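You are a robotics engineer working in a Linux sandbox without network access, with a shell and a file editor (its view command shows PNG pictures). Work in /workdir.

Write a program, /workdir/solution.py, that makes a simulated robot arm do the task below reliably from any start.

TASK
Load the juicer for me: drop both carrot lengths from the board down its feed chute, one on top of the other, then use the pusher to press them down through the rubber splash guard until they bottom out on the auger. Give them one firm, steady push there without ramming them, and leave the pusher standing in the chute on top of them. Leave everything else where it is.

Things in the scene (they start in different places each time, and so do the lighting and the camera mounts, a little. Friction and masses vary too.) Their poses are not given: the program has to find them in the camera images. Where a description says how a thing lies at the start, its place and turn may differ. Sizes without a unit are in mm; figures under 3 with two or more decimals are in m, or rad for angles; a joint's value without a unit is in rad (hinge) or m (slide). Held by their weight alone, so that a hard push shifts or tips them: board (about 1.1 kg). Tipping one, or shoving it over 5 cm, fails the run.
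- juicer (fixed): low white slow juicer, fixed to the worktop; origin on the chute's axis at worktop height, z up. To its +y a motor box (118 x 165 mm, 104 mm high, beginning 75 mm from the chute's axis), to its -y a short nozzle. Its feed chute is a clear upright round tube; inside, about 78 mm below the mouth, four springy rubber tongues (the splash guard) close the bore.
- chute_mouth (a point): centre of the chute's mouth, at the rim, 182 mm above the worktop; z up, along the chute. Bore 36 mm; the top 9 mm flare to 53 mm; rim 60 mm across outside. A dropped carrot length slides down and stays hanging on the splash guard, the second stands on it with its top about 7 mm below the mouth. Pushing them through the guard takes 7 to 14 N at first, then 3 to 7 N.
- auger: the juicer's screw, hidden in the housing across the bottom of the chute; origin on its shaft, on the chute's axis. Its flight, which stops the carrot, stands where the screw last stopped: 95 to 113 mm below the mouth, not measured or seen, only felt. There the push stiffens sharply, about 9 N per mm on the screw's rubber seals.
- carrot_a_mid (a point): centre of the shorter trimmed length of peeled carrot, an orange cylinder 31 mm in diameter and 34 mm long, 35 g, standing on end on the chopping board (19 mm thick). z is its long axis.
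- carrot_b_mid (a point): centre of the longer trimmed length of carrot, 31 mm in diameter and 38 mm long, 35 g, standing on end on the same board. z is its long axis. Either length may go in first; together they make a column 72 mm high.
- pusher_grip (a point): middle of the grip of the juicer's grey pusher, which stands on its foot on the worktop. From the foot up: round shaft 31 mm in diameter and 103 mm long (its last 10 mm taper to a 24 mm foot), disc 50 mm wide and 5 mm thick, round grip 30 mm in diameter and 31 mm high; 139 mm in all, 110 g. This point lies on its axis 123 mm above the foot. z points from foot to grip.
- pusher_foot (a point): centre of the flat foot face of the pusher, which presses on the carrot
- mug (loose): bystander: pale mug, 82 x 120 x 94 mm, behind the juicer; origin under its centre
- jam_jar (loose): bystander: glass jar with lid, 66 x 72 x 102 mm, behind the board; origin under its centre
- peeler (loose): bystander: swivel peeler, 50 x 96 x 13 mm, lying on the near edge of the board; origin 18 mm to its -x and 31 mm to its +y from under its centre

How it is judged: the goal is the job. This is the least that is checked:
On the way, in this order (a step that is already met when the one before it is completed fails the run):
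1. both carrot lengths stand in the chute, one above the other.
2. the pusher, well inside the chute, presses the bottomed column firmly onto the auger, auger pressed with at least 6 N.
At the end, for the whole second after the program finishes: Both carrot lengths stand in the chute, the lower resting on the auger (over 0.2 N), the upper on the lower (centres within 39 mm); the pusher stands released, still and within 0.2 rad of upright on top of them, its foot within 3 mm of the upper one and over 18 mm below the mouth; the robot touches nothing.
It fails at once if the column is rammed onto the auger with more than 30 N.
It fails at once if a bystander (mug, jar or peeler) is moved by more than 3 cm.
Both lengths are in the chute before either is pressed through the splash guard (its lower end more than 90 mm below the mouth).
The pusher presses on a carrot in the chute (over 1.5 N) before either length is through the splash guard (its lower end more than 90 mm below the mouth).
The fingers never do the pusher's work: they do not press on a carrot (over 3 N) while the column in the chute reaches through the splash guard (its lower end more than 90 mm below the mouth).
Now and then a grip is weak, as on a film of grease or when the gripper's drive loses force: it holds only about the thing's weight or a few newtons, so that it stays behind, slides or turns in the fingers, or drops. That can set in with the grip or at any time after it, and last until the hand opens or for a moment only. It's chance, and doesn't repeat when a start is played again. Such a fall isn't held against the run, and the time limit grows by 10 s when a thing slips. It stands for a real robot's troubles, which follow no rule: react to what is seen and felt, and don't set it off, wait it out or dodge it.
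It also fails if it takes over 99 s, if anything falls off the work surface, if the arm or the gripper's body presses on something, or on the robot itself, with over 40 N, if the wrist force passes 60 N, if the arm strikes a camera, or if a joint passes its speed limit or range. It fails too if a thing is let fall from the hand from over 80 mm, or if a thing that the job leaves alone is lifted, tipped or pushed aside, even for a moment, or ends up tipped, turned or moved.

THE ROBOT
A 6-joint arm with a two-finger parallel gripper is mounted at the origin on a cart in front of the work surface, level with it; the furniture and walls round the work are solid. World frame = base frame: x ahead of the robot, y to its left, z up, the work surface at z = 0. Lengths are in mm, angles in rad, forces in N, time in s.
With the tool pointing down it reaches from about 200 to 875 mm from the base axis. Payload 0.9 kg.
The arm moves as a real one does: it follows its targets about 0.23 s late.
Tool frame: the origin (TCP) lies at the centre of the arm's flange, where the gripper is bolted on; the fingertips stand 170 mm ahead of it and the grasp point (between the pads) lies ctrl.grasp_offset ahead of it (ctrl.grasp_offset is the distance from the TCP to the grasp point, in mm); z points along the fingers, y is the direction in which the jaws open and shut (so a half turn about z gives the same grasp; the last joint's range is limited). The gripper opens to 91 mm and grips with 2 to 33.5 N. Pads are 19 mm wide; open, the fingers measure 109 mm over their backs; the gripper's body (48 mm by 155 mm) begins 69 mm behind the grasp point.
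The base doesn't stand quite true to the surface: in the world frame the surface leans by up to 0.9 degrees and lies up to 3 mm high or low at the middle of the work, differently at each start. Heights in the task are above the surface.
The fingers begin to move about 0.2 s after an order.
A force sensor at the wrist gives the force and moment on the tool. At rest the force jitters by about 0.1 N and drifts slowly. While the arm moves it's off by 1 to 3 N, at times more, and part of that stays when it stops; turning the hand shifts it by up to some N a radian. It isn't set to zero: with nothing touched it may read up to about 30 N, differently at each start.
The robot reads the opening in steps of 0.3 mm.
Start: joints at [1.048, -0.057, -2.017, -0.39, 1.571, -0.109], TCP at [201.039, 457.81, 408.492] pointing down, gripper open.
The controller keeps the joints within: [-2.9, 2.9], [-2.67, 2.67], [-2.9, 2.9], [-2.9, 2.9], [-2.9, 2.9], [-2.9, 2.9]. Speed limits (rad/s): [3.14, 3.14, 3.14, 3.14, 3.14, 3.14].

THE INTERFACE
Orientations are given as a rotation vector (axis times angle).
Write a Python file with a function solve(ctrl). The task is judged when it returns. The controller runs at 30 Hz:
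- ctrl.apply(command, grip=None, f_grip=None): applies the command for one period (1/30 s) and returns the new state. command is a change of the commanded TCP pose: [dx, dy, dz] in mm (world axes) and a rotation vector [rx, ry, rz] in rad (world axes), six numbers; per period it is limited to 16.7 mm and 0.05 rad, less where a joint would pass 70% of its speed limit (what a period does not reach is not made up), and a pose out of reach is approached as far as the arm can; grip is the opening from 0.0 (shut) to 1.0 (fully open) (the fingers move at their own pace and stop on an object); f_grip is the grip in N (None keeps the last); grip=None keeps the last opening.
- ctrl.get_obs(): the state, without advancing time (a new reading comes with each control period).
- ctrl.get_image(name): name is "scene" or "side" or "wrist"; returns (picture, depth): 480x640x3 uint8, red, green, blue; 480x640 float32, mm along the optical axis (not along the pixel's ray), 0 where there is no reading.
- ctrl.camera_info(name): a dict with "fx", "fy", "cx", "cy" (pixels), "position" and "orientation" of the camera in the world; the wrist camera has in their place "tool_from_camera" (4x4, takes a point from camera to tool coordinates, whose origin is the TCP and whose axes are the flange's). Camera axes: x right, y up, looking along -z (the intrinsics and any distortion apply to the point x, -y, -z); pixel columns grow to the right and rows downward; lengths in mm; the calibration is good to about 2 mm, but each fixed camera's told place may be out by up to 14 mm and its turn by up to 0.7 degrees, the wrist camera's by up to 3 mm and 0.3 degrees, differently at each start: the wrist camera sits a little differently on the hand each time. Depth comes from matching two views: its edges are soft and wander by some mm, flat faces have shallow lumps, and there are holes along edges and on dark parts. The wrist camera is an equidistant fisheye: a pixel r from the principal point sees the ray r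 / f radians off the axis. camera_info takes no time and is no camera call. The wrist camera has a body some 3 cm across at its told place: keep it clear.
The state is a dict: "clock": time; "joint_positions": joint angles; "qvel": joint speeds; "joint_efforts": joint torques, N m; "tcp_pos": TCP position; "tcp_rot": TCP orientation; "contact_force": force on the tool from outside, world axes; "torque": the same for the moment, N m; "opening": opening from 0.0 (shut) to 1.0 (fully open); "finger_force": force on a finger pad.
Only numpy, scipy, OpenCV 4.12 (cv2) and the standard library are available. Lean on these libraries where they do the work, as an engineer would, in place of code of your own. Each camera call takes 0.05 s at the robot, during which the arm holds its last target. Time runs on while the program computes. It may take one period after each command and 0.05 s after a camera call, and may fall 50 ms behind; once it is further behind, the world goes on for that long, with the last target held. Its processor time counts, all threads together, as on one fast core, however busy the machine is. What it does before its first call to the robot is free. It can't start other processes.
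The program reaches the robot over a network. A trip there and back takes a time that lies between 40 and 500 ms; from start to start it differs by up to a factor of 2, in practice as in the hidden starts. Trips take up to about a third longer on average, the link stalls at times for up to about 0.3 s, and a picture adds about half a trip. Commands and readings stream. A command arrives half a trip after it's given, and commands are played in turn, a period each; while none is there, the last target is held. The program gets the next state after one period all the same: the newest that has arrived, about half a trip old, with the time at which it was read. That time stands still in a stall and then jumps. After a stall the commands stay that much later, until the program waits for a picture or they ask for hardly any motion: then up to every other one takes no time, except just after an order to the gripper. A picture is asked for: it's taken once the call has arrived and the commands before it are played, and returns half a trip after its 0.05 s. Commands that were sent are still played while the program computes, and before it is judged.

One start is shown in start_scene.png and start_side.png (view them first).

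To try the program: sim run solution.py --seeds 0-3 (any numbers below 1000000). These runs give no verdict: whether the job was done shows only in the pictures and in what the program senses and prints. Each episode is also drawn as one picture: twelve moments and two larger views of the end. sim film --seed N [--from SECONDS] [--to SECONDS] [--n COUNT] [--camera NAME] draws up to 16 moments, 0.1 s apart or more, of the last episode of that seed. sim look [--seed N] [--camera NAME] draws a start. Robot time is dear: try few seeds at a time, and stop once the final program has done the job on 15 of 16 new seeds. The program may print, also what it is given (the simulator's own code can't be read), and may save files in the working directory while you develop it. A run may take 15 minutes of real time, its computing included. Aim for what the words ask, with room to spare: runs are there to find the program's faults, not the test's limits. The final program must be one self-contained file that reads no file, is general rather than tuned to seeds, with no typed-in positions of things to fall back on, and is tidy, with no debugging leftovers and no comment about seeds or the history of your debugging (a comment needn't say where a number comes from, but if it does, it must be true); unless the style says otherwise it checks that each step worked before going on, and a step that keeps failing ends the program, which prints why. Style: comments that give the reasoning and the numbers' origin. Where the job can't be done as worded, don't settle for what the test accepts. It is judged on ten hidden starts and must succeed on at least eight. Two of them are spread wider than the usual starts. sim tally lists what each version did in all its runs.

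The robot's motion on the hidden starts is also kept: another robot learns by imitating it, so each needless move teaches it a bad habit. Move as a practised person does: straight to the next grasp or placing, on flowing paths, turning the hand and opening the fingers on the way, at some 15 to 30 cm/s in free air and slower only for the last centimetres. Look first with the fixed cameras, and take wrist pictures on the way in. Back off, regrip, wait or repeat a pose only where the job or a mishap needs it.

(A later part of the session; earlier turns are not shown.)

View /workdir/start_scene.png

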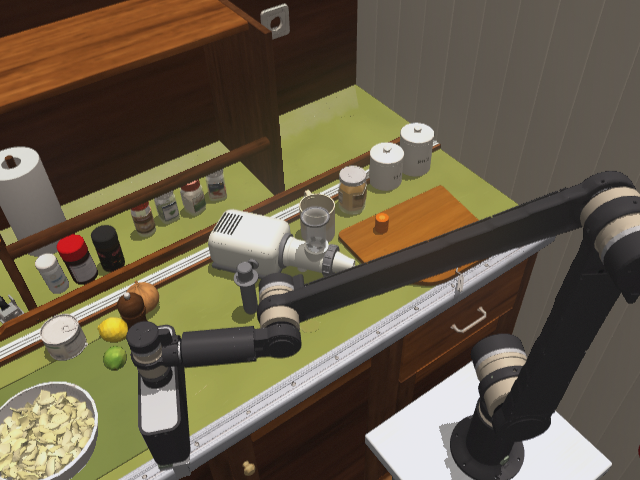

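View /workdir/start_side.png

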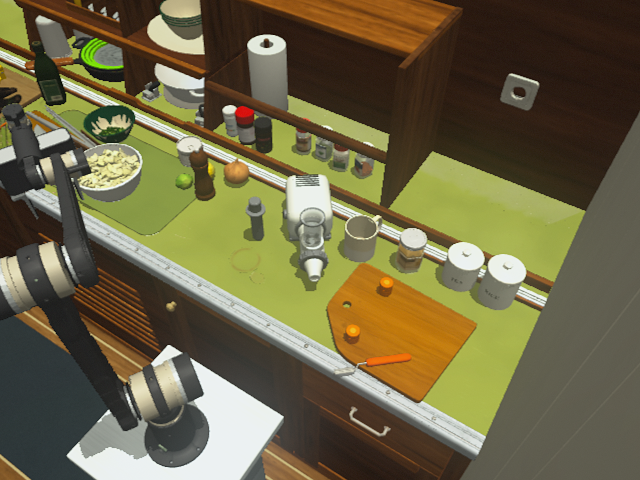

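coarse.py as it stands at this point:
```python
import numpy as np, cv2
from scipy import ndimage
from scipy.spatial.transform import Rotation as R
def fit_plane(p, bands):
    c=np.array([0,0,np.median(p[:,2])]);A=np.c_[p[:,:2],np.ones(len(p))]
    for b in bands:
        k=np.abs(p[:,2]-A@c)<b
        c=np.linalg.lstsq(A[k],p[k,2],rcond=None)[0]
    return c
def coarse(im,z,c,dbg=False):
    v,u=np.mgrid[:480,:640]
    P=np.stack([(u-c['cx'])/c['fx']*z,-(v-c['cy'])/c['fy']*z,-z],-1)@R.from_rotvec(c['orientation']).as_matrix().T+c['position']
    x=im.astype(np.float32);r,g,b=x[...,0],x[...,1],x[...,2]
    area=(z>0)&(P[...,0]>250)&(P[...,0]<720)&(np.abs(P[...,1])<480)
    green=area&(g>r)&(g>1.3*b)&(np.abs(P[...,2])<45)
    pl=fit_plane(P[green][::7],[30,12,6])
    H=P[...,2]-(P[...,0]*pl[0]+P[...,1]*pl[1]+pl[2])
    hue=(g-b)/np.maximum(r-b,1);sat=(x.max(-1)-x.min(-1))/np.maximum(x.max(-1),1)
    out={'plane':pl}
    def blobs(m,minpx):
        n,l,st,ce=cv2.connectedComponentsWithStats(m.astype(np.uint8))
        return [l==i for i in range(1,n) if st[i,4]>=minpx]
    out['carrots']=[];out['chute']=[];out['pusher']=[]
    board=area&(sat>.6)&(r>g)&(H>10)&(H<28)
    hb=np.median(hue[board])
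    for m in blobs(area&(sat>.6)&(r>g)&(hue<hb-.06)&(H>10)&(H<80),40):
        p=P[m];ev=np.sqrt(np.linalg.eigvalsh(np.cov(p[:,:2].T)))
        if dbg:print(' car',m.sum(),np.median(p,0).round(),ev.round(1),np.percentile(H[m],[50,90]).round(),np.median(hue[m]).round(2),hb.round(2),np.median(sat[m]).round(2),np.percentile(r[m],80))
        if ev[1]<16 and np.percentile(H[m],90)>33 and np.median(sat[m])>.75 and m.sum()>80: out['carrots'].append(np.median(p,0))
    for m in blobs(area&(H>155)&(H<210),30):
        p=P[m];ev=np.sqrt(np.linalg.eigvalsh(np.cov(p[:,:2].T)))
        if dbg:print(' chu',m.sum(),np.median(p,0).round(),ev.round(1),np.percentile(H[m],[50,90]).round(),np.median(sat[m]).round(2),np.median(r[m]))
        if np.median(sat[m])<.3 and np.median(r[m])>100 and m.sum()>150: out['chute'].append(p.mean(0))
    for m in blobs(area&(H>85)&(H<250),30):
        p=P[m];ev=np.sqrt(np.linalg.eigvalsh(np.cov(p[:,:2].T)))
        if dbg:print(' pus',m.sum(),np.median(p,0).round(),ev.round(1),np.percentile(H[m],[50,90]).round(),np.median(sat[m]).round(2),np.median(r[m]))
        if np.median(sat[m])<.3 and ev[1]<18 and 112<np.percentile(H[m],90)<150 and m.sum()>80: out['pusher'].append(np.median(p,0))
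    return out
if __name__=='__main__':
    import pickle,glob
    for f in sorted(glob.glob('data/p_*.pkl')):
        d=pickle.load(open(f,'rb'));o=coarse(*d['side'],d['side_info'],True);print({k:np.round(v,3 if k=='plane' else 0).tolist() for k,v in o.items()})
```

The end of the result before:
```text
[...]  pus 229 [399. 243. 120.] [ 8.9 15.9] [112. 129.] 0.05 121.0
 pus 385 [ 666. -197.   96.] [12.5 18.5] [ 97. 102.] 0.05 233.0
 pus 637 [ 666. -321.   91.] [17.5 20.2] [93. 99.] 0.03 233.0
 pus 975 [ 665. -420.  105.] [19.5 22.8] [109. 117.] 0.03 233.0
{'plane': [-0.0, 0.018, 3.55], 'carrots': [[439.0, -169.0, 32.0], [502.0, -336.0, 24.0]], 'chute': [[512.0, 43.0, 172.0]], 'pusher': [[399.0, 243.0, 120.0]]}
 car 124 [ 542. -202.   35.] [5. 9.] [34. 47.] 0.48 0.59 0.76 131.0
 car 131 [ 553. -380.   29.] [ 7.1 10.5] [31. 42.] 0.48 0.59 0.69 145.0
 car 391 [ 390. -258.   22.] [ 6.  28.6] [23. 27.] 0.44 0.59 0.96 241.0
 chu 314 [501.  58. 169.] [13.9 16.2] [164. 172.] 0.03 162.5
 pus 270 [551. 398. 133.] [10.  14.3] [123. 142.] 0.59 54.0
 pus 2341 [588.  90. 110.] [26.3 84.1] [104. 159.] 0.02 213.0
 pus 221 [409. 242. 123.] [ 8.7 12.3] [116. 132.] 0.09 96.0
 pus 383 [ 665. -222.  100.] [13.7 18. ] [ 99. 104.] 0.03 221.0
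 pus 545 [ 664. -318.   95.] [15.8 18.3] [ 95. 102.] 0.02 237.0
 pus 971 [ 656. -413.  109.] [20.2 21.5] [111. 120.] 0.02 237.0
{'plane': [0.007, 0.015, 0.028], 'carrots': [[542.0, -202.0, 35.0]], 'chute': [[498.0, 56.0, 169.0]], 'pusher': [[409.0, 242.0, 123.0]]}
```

```bash
cd /workdir; cat > rec.py <<'E'
class Rec:
    def __init__(s,c): s.c=c;s.log=[];s.pics=[];s.grasp_offset=c.grasp_offset;s.MotionError=c.MotionError
    def apply(s,cmd,grip=None,f_grip=None):
        o=s.c.apply(cmd,grip=grip,f_grip=f_grip);s.log.append((np.array(cmd,float),grip,f_grip,o));return o
    def get_obs(s): return s.c.get_obs()
    def camera_info(s,n): return s.c.camera_info(n)
    def get_image(s,n):
        b=s.c.get_obs();r=s.c.get_image(n);s.pics.append(dict(name=n,im=r[0],z=r[1],info=s.c.camera_info(n),before=b,obs=s.c.get_obs(),i=len(s.log)));return r
    def save(s,tag):
        import pickle,time
        f='/workdir/data/%s_%d.pkl'%(tag,int(time.time()*1000)%10**9)
        pickle.dump(dict(log=s.log,pics=s.pics),open(f,'wb'));print('saved',f)
E
python3 - <<'E'
src=open('/workdir/coarse.py').read().split("if __name__")[0]+open('/workdir/rec.py').read()+'''
def down(y): return R.from_euler('z',y)*R.from_rotvec([np.pi,0,0])
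def solve(c0):
    c=Rec(c0)
    try: run(c)
    finally: c.save('a')
def run(c):
    o=coarse(*c.get_image('side'),c.camera_info('side'));print(o)
    ob=c.get_obs();S=dict(p=ob['tcp_pos'].copy(),r=R.from_rotvec(ob['tcp_rot']))
    def hold(n,g=None,f=None):
        for i in range(n): c.apply(np.zeros(6),g,f)
    def go(p,r,T,g=None):
        p=np.array(p,float)+[0,0,158.5];p0=S['p'].copy();r0=S['r'];w=(r*r0.inv()).as_rotvec();n=int(T*30)
        for i in range(1,n+1):
            s=i/n;s=s**3*(10-15*s+6*s*s);pp=p0+(p-p0)*s;rr=R.from_rotvec(w*s)*r0
            c.apply(np.r_[pp-S['p'],(rr*S['r'].inv()).as_rotvec()],g);S['p']=pp;S['r']=rr
    def wr():
        hold(10);im,z=c.get_image('wrist');i=c.camera_info('wrist');ob=c.get_obs()
        v,u=np.mgrid[:480,:640];x=(u-i['cx'])/i['fx'];y=(v-i['cy'])/i['fy'];th=np.hypot(x,y)+1e-9;k=np.tan(th)/th
        P=np.stack([x*k*z,-y*k*z,-z],-1);T=i['tool_from_camera'];P=(P@T[:3,:3].T+T[:3,3])@R.from_rotvec(ob['tcp_rot']).as_matrix().T+ob['tcp_pos']
        return P[z>0]
    def top(P,xy,rad,z0,z1,band):
        for k in range(3):
            q=P[(np.linalg.norm(P[:,:2]-xy,axis=1)<rad)&(P[:,2]>z0)&(P[:,2]<z1)];zt=np.percentile(q[:,2],90);q=q[q[:,2]>zt-band]
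            xy=(np.percentile(q[:,:2],3,axis=0)+np.percentile(q[:,:2],97,axis=0))/2
        print('top',xy,zt,len(q));return xy,zt
    r=down(0);ch=o['chute'][0][:2];pu=o['pusher'][0][:2];ca=o['carrots'][0][:2]
    go([*pu,240],r,2);wr();go([*pu,200],r,.6);pxy,pz=top(wr(),pu,45,100,160,6)
    go([*pu,250],r,.6);go([*ch,250],r,1.5);cxy,cz=top(wr(),ch,55,150,200,8)
    go([*ca,250],r,1.5,.7);go([*ca,120],r,1.2);xy,z=top(wr(),ca,35,30,75,6)
    go([*xy,z-5],r,1.2);wr();hold(25,0,15);wr()
    go([*xy,270],r,1.5);go([*cxy,cz+80],r,1.5);wr();go([*cxy,cz+50],r,.6);wr()
    go([*cxy,cz+16],r,1.5);wr();hold(25,.55);wr();go([*cxy,cz+80],r,.8);wr()
    go([*pxy,250],r,1.5,.8);go([*pxy,pz-16],r,1.5);wr();hold(25,0,25);wr()
    go([*pxy,370],r,1.8);go([*cxy,cz+123+50],r,1.5);wr();go([*cxy,cz+123+20],r,.6);wr()
    go([*cxy,cz+123-25],r,2);wr();go([*cxy,cz+123-45],r,5);hold(20);wr();hold(25,.6);go([*cxy,cz+150],r,1);wr()
'''
open('/workdir/probe2.py','w').write(src)
E
sim run probe2.py --seeds 0-1
```

```text
seed 0: ran (48.33 s, 0.8 s of it while the program computed)
  peaks (forces smoothed over 0.04 s; joint_speed as a share of its limit): {'wrist_N': 1.67, 'joint_speed': 0.26}
  printed:
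    {'plane': array([-5.46020144e-03,  1.56673809e-02, -9.48841505e+00]), 'carrots': [array([ 446.64531768, -198.97131581,   22.99198983]), array([ 528.90296894, -355.7939816 ,   15.43786511])], 'chute': [array([499.00090508,  -4.14456361, 153.81617217])], 'pusher': [array([504.85520074, 159.22007025,  98.91761725])]}
    top [517.82440181 157.8386812 ] 145.8090218393333 1878
    top [497.85078061 -17.75021931] 188.37691230709726 4003
    top [ 462.64060283 -203.60224948] 53.36914672530794 1964
    saved /workdir/data/a_220120653.pkl
seed 1: ran (45.92 s, 0.45 s of it while the program computed)
  peaks (forces smoothed over 0.04 s; joint_speed as a share of its limit): {'wrist_N': 5.87, 'joint_speed': 0.25}
  printed:
    {'plane': array([-1.37249677e-02, -1.01090475e-03, -6.60200580e+00]), 'carrots': [array([ 456.35737874, -176.76143473,   27.7715244 ]), array([ 522.71358742, -315.59359104,   18.15974619])], 'chute': [array([435.40378845, 117.60441972, 152.62913716])], 'pusher': [array([355.25638548, 262.29907824, 100.60150469])]}
    top [357.47208697 274.43481963] 141.24910621973166 1805
    top [424.58685595 116.18811312] 184.3062370014909 3742
    top [ 466.11282462 -162.37382611] 56.2008756740813 1970
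    saved /workdir/data/a_220129670.pkl
seed 0 drawn, picture: /workdir/pics/film_10_0.png
seed 1 drawn, picture: /workdir/pics/film_10_1.png
2 run
```

```bash
cd /workdir; cat > sheet.py <<'E'
import pickle,sys,numpy as np,cv2
d=pickle.load(open(sys.argv[1],'rb'))
ims=[]
for i,p in enumerate(d['pics']):
    a=p['im'][:,:,::-1].copy();cv2.putText(a,'%d t=%.1f'%(i,p['obs']['clock']),(10,30),0,1,(0,0,255),2);ims.append(cv2.resize(a,(480,360),interpolation=cv2.INTER_AREA))
while len(ims)%4: ims.append(ims[0]*0)
cv2.imwrite('pics/s.png',np.vstack([np.hstack(ims[i:i+4]) for i in range(0,len(ims),4)]))
E
python3 sheet.py data/a_220120653.pkl; python3 -c "import matplotlib; print(matplotlib.__version__)"
```

View /workdir/pics/s.png

View /workdir/pics/film_10_1.png

```text
Traceback (most recent call last):
  File "<string>", line 1, in <module>
    import matplotlib; print(matplotlib.__version__)
    ^^^^^^^^^^^^^^^^^
ModuleNotFoundError: No module named 'matplotlib'
```

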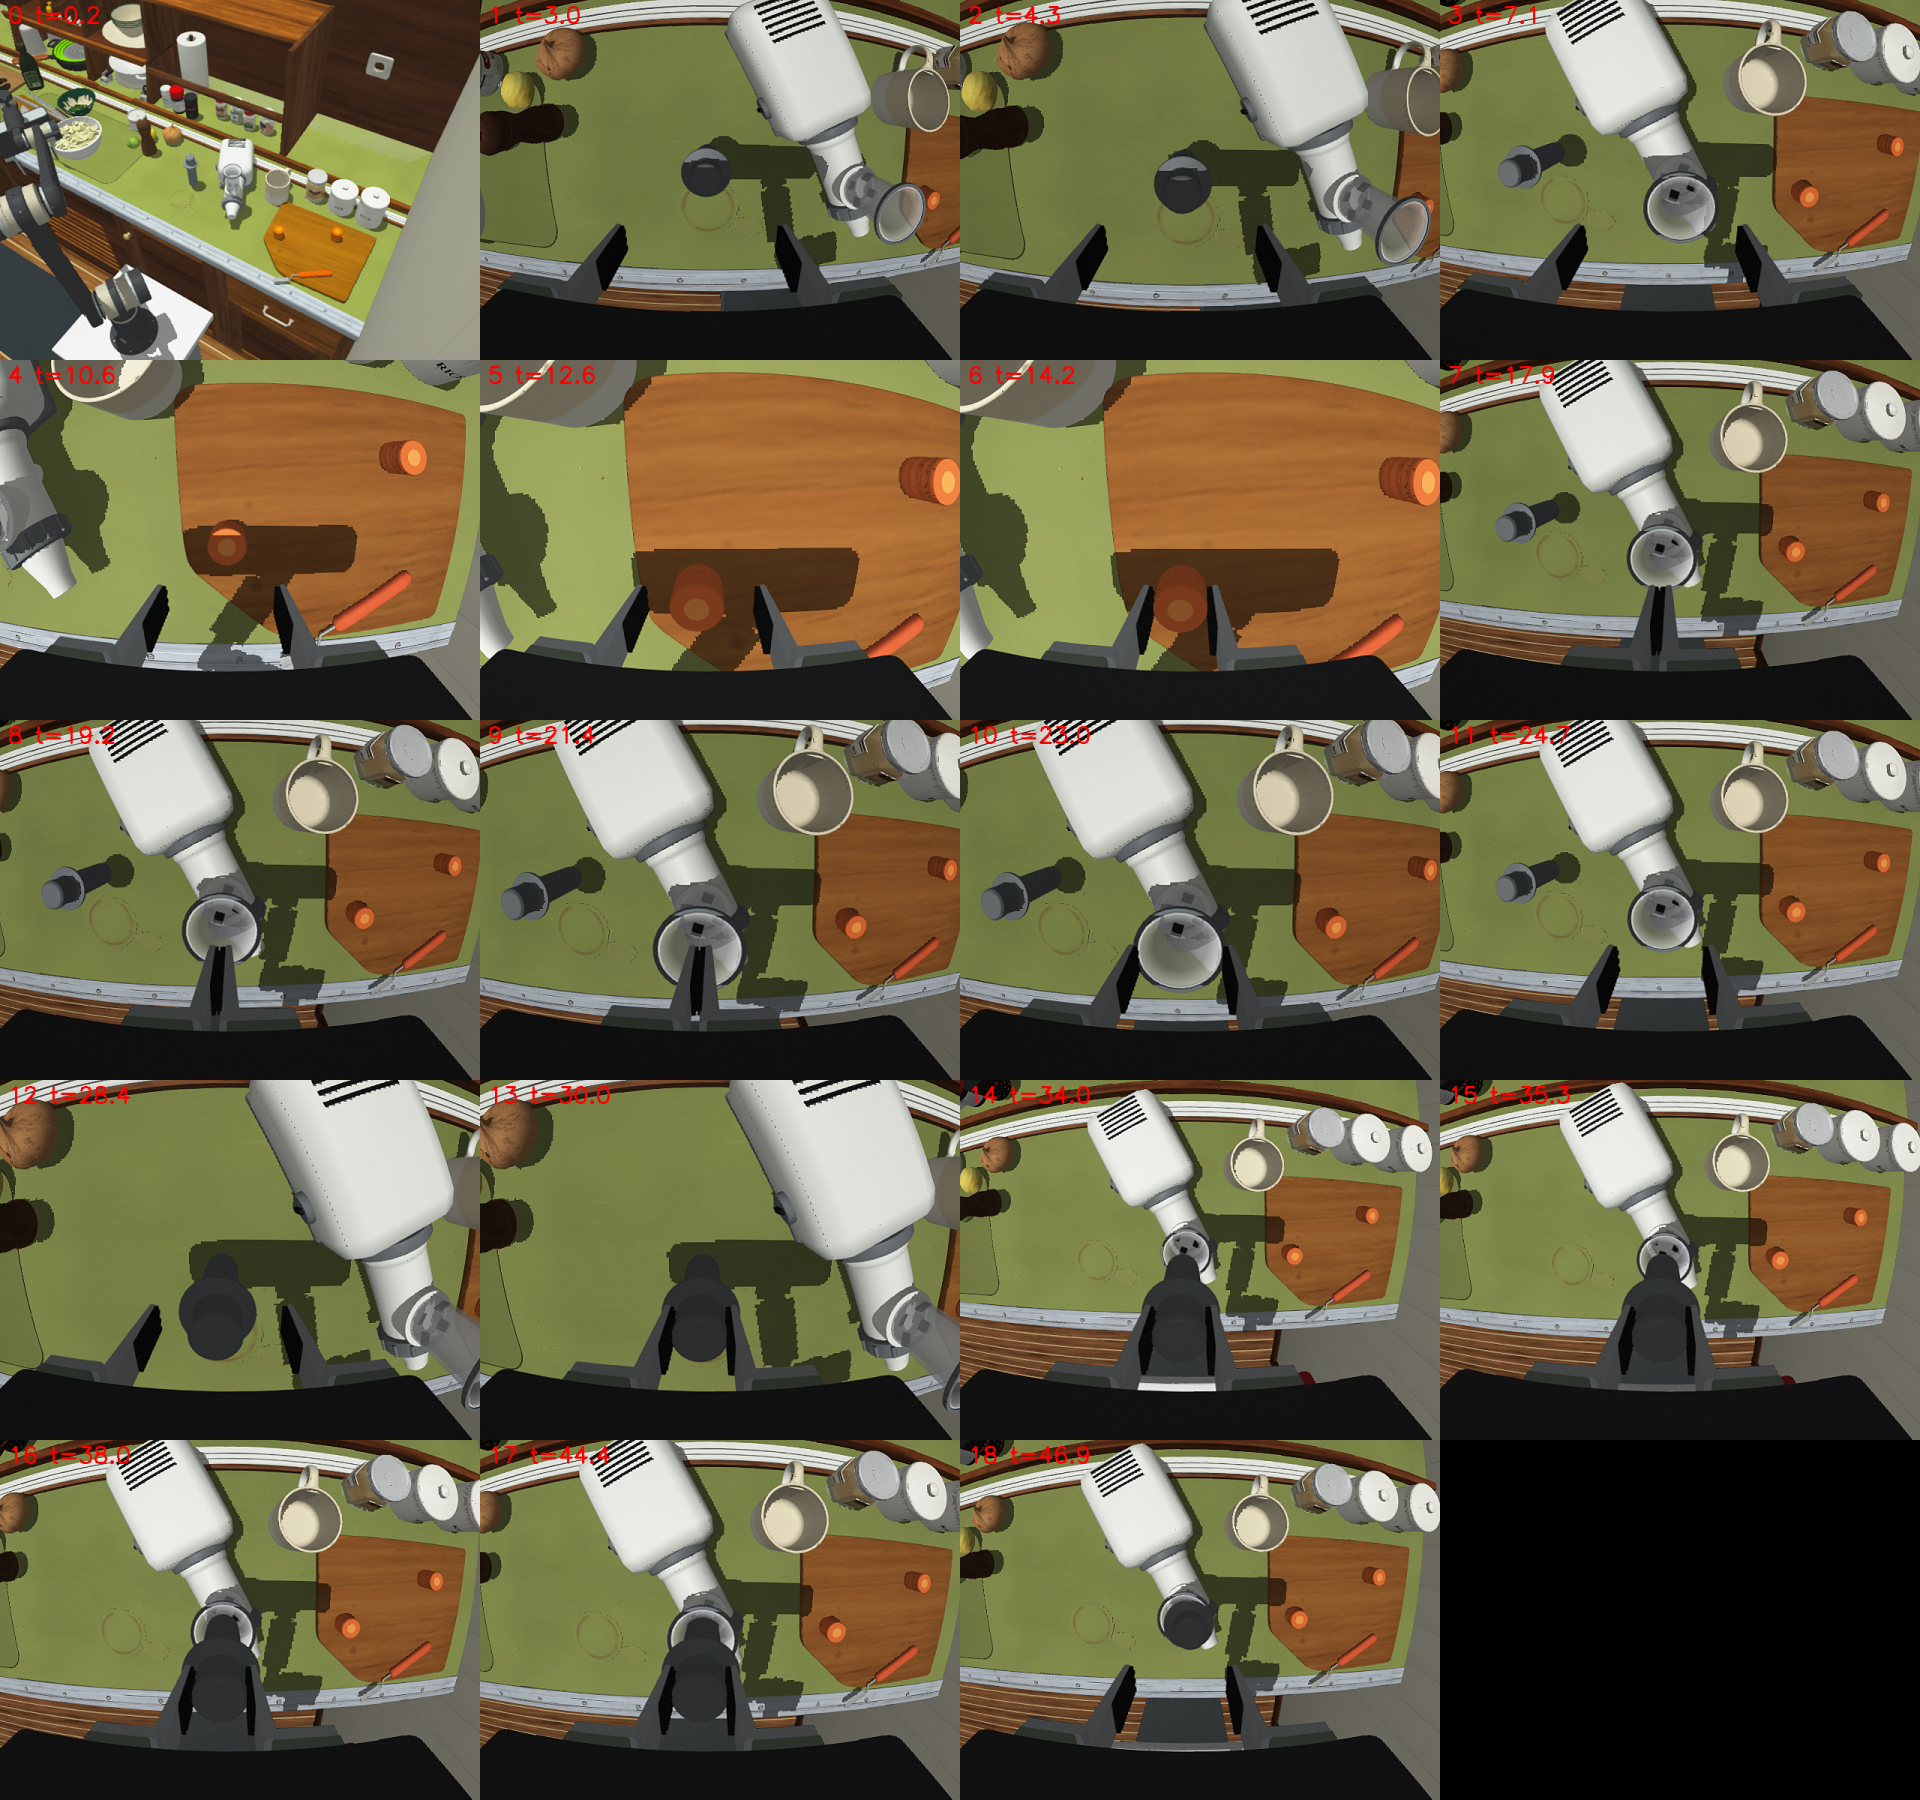

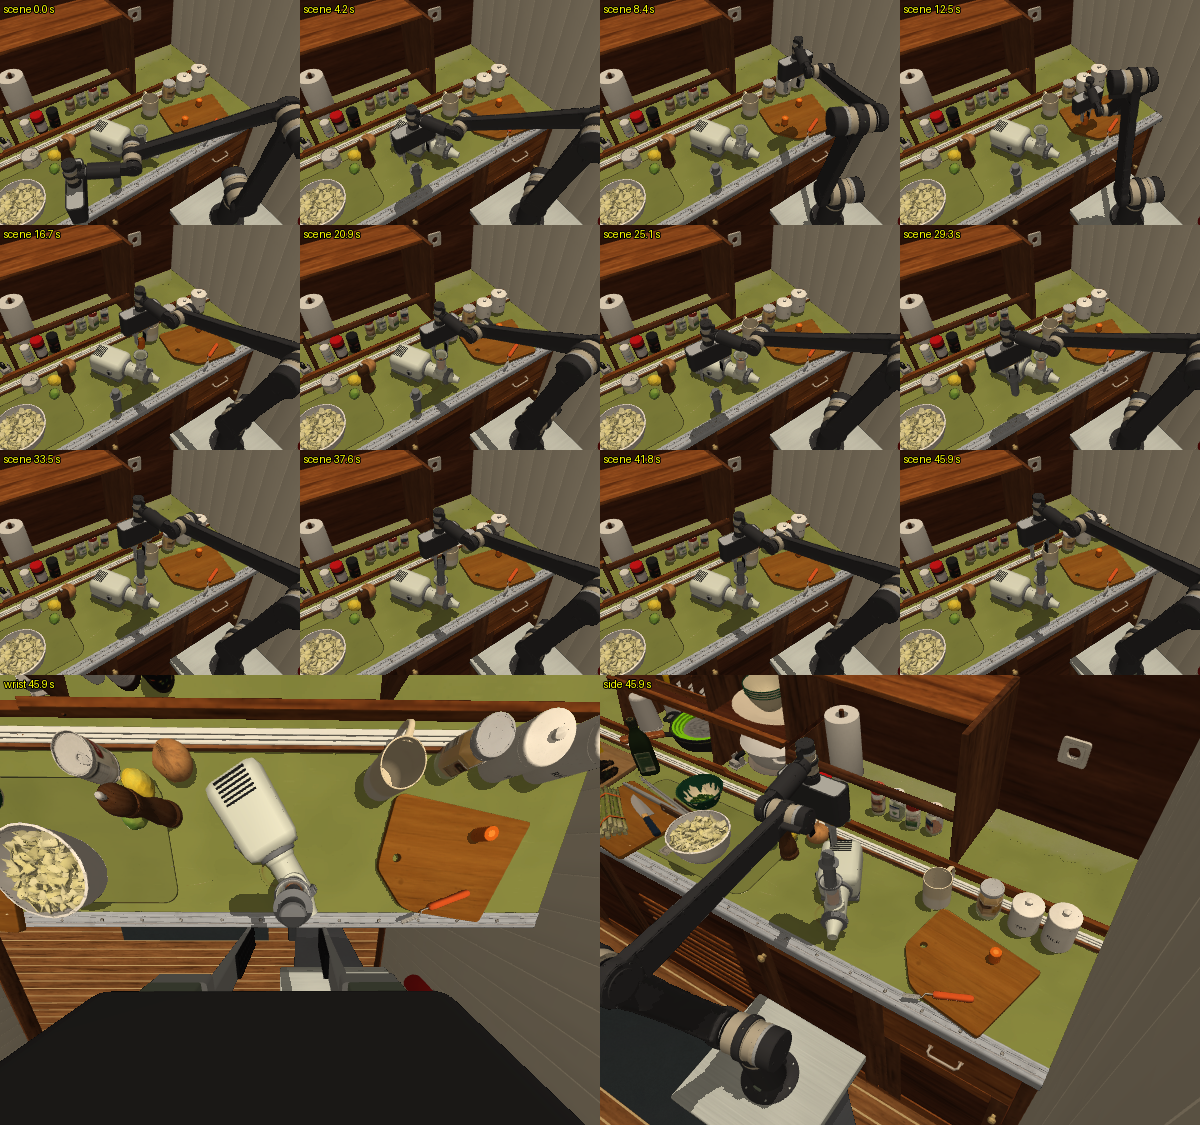

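```bash
cd /workdir; cat > plot.py <<'E'
import numpy as np,cv2
def plot(panels,fn,W=1800,Hh=220,xr=None):
    out=[]
    cols=[(0,0,220),(0,150,0),(220,0,0),(0,0,0),(200,0,200),(0,160,200)]
    for title,series in panels:
        a=np.full((Hh,W,3),255,np.uint8)
        x0,x1=xr or (min(s[0].min() for s in series),max(s[0].max() for s in series))
        series=[(x[(x>=x0)&(x<=x1)],y[(x>=x0)&(x<=x1)]) for x,y in series]
        y0=min(s[1].min() for s in series);y1=max(s[1].max() for s in series)+1e-6
        X=lambda x:60+(x-x0)/(x1-x0)*(W-70);Y=lambda y:Hh-18-(y-y0)/(y1-y0)*(Hh-36)
        for y in np.linspace(y0,y1,5): cv2.line(a,(60,int(Y(y))),(W,int(Y(y))),(220,220,220));cv2.putText(a,'%.2f'%y,(0,int(Y(y))+4),0,.4,(0,0,0))
        st=1 if x1-x0<30 else 2
        for x in np.arange(np.ceil(x0),x1,st): cv2.line(a,(int(X(x)),0),(int(X(x)),Hh-14),(220,220,220));cv2.putText(a,'%d'%x,(int(X(x))-6,Hh-2),0,.4,(0,0,0))
        for (x,y),c in zip(series,cols): cv2.polylines(a,[np.c_[X(x),Y(y)].astype(np.int32)],False,c,1,cv2.LINE_AA)
        cv2.putText(a,title,(70,14),0,.5,(0,0,0));out.append(a)
    cv2.imwrite(fn,np.vstack(out))
def arrays(f):
    import pickle
    d=pickle.load(open(f,'rb'));L=d['log']
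    A={k:np.array([l[3][k] for l in L]) for k in L[0][3]}
    A['cmd']=d['pics'][0]['obs']['tcp_pos']+np.cumsum([l[0][:3] for l in L],0)
    return d,A
if __name__=='__main__':
    import sys
    d,A=arrays(sys.argv[1]);t=A['clock'];xr=(float(sys.argv[2]),float(sys.argv[3])) if len(sys.argv)>2 else None
    F=A['contact_force']-A['contact_force'][0];T=A['torque']-A['torque'][0]
    plot([('z',[(t,A['cmd'][:,2]),(t,A['tcp_pos'][:,2])]),('speed',[(t,np.r_[0,np.linalg.norm(np.diff(A['cmd'],axis=0),axis=1)*30])]),('err',[(t,np.clip(A['tcp_pos']-A['cmd'],-5,5)[:,i]) for i in range(3)]),('F',[(t,F[:,i]) for i in range(3)]),('T',[(t,T[:,i]) for i in range(3)]),('open, ff',[(t,A['opening']*91),(t,A['finger_force'])])],'pics/p.png',xr=xr)
E
python3 plot.py data/a_220120653.pkl; cp pics/p.png pics/p0.png; python3 plot.py data/a_220129670.pkl
cat > crops.py <<'E'
import pickle,sys,numpy as np,cv2
out=[]
for f,idx in [('data/a_220129670.pkl',[2,3,4,7,8,9,11,14]),('data/a_220120653.pkl',[2,3,4,14])]:
    d=pickle.load(open(f,'rb'))
    for i in idx:
        p=d['pics'][i];s=np.s_[200:400,200:400];z=p['z'][s];Z=cv2.applyColorMap(np.clip((z-120)*1.2,0,255).astype(np.uint8),cv2.COLORMAP_TURBO);Z[z==0]=0
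        out.append(cv2.resize(np.vstack([p['im'][s][:,:,::-1],Z]),None,fx=1.6,fy=1.6,interpolation=0))
cv2.imwrite('pics/c.png',np.vstack([np.hstack(out[:6]),np.hstack(out[6:])]))
E
python3 crops.py
```

View /workdir/pics/p0.png

View /workdir/pics/p.png

View /workdir/pics/c.png

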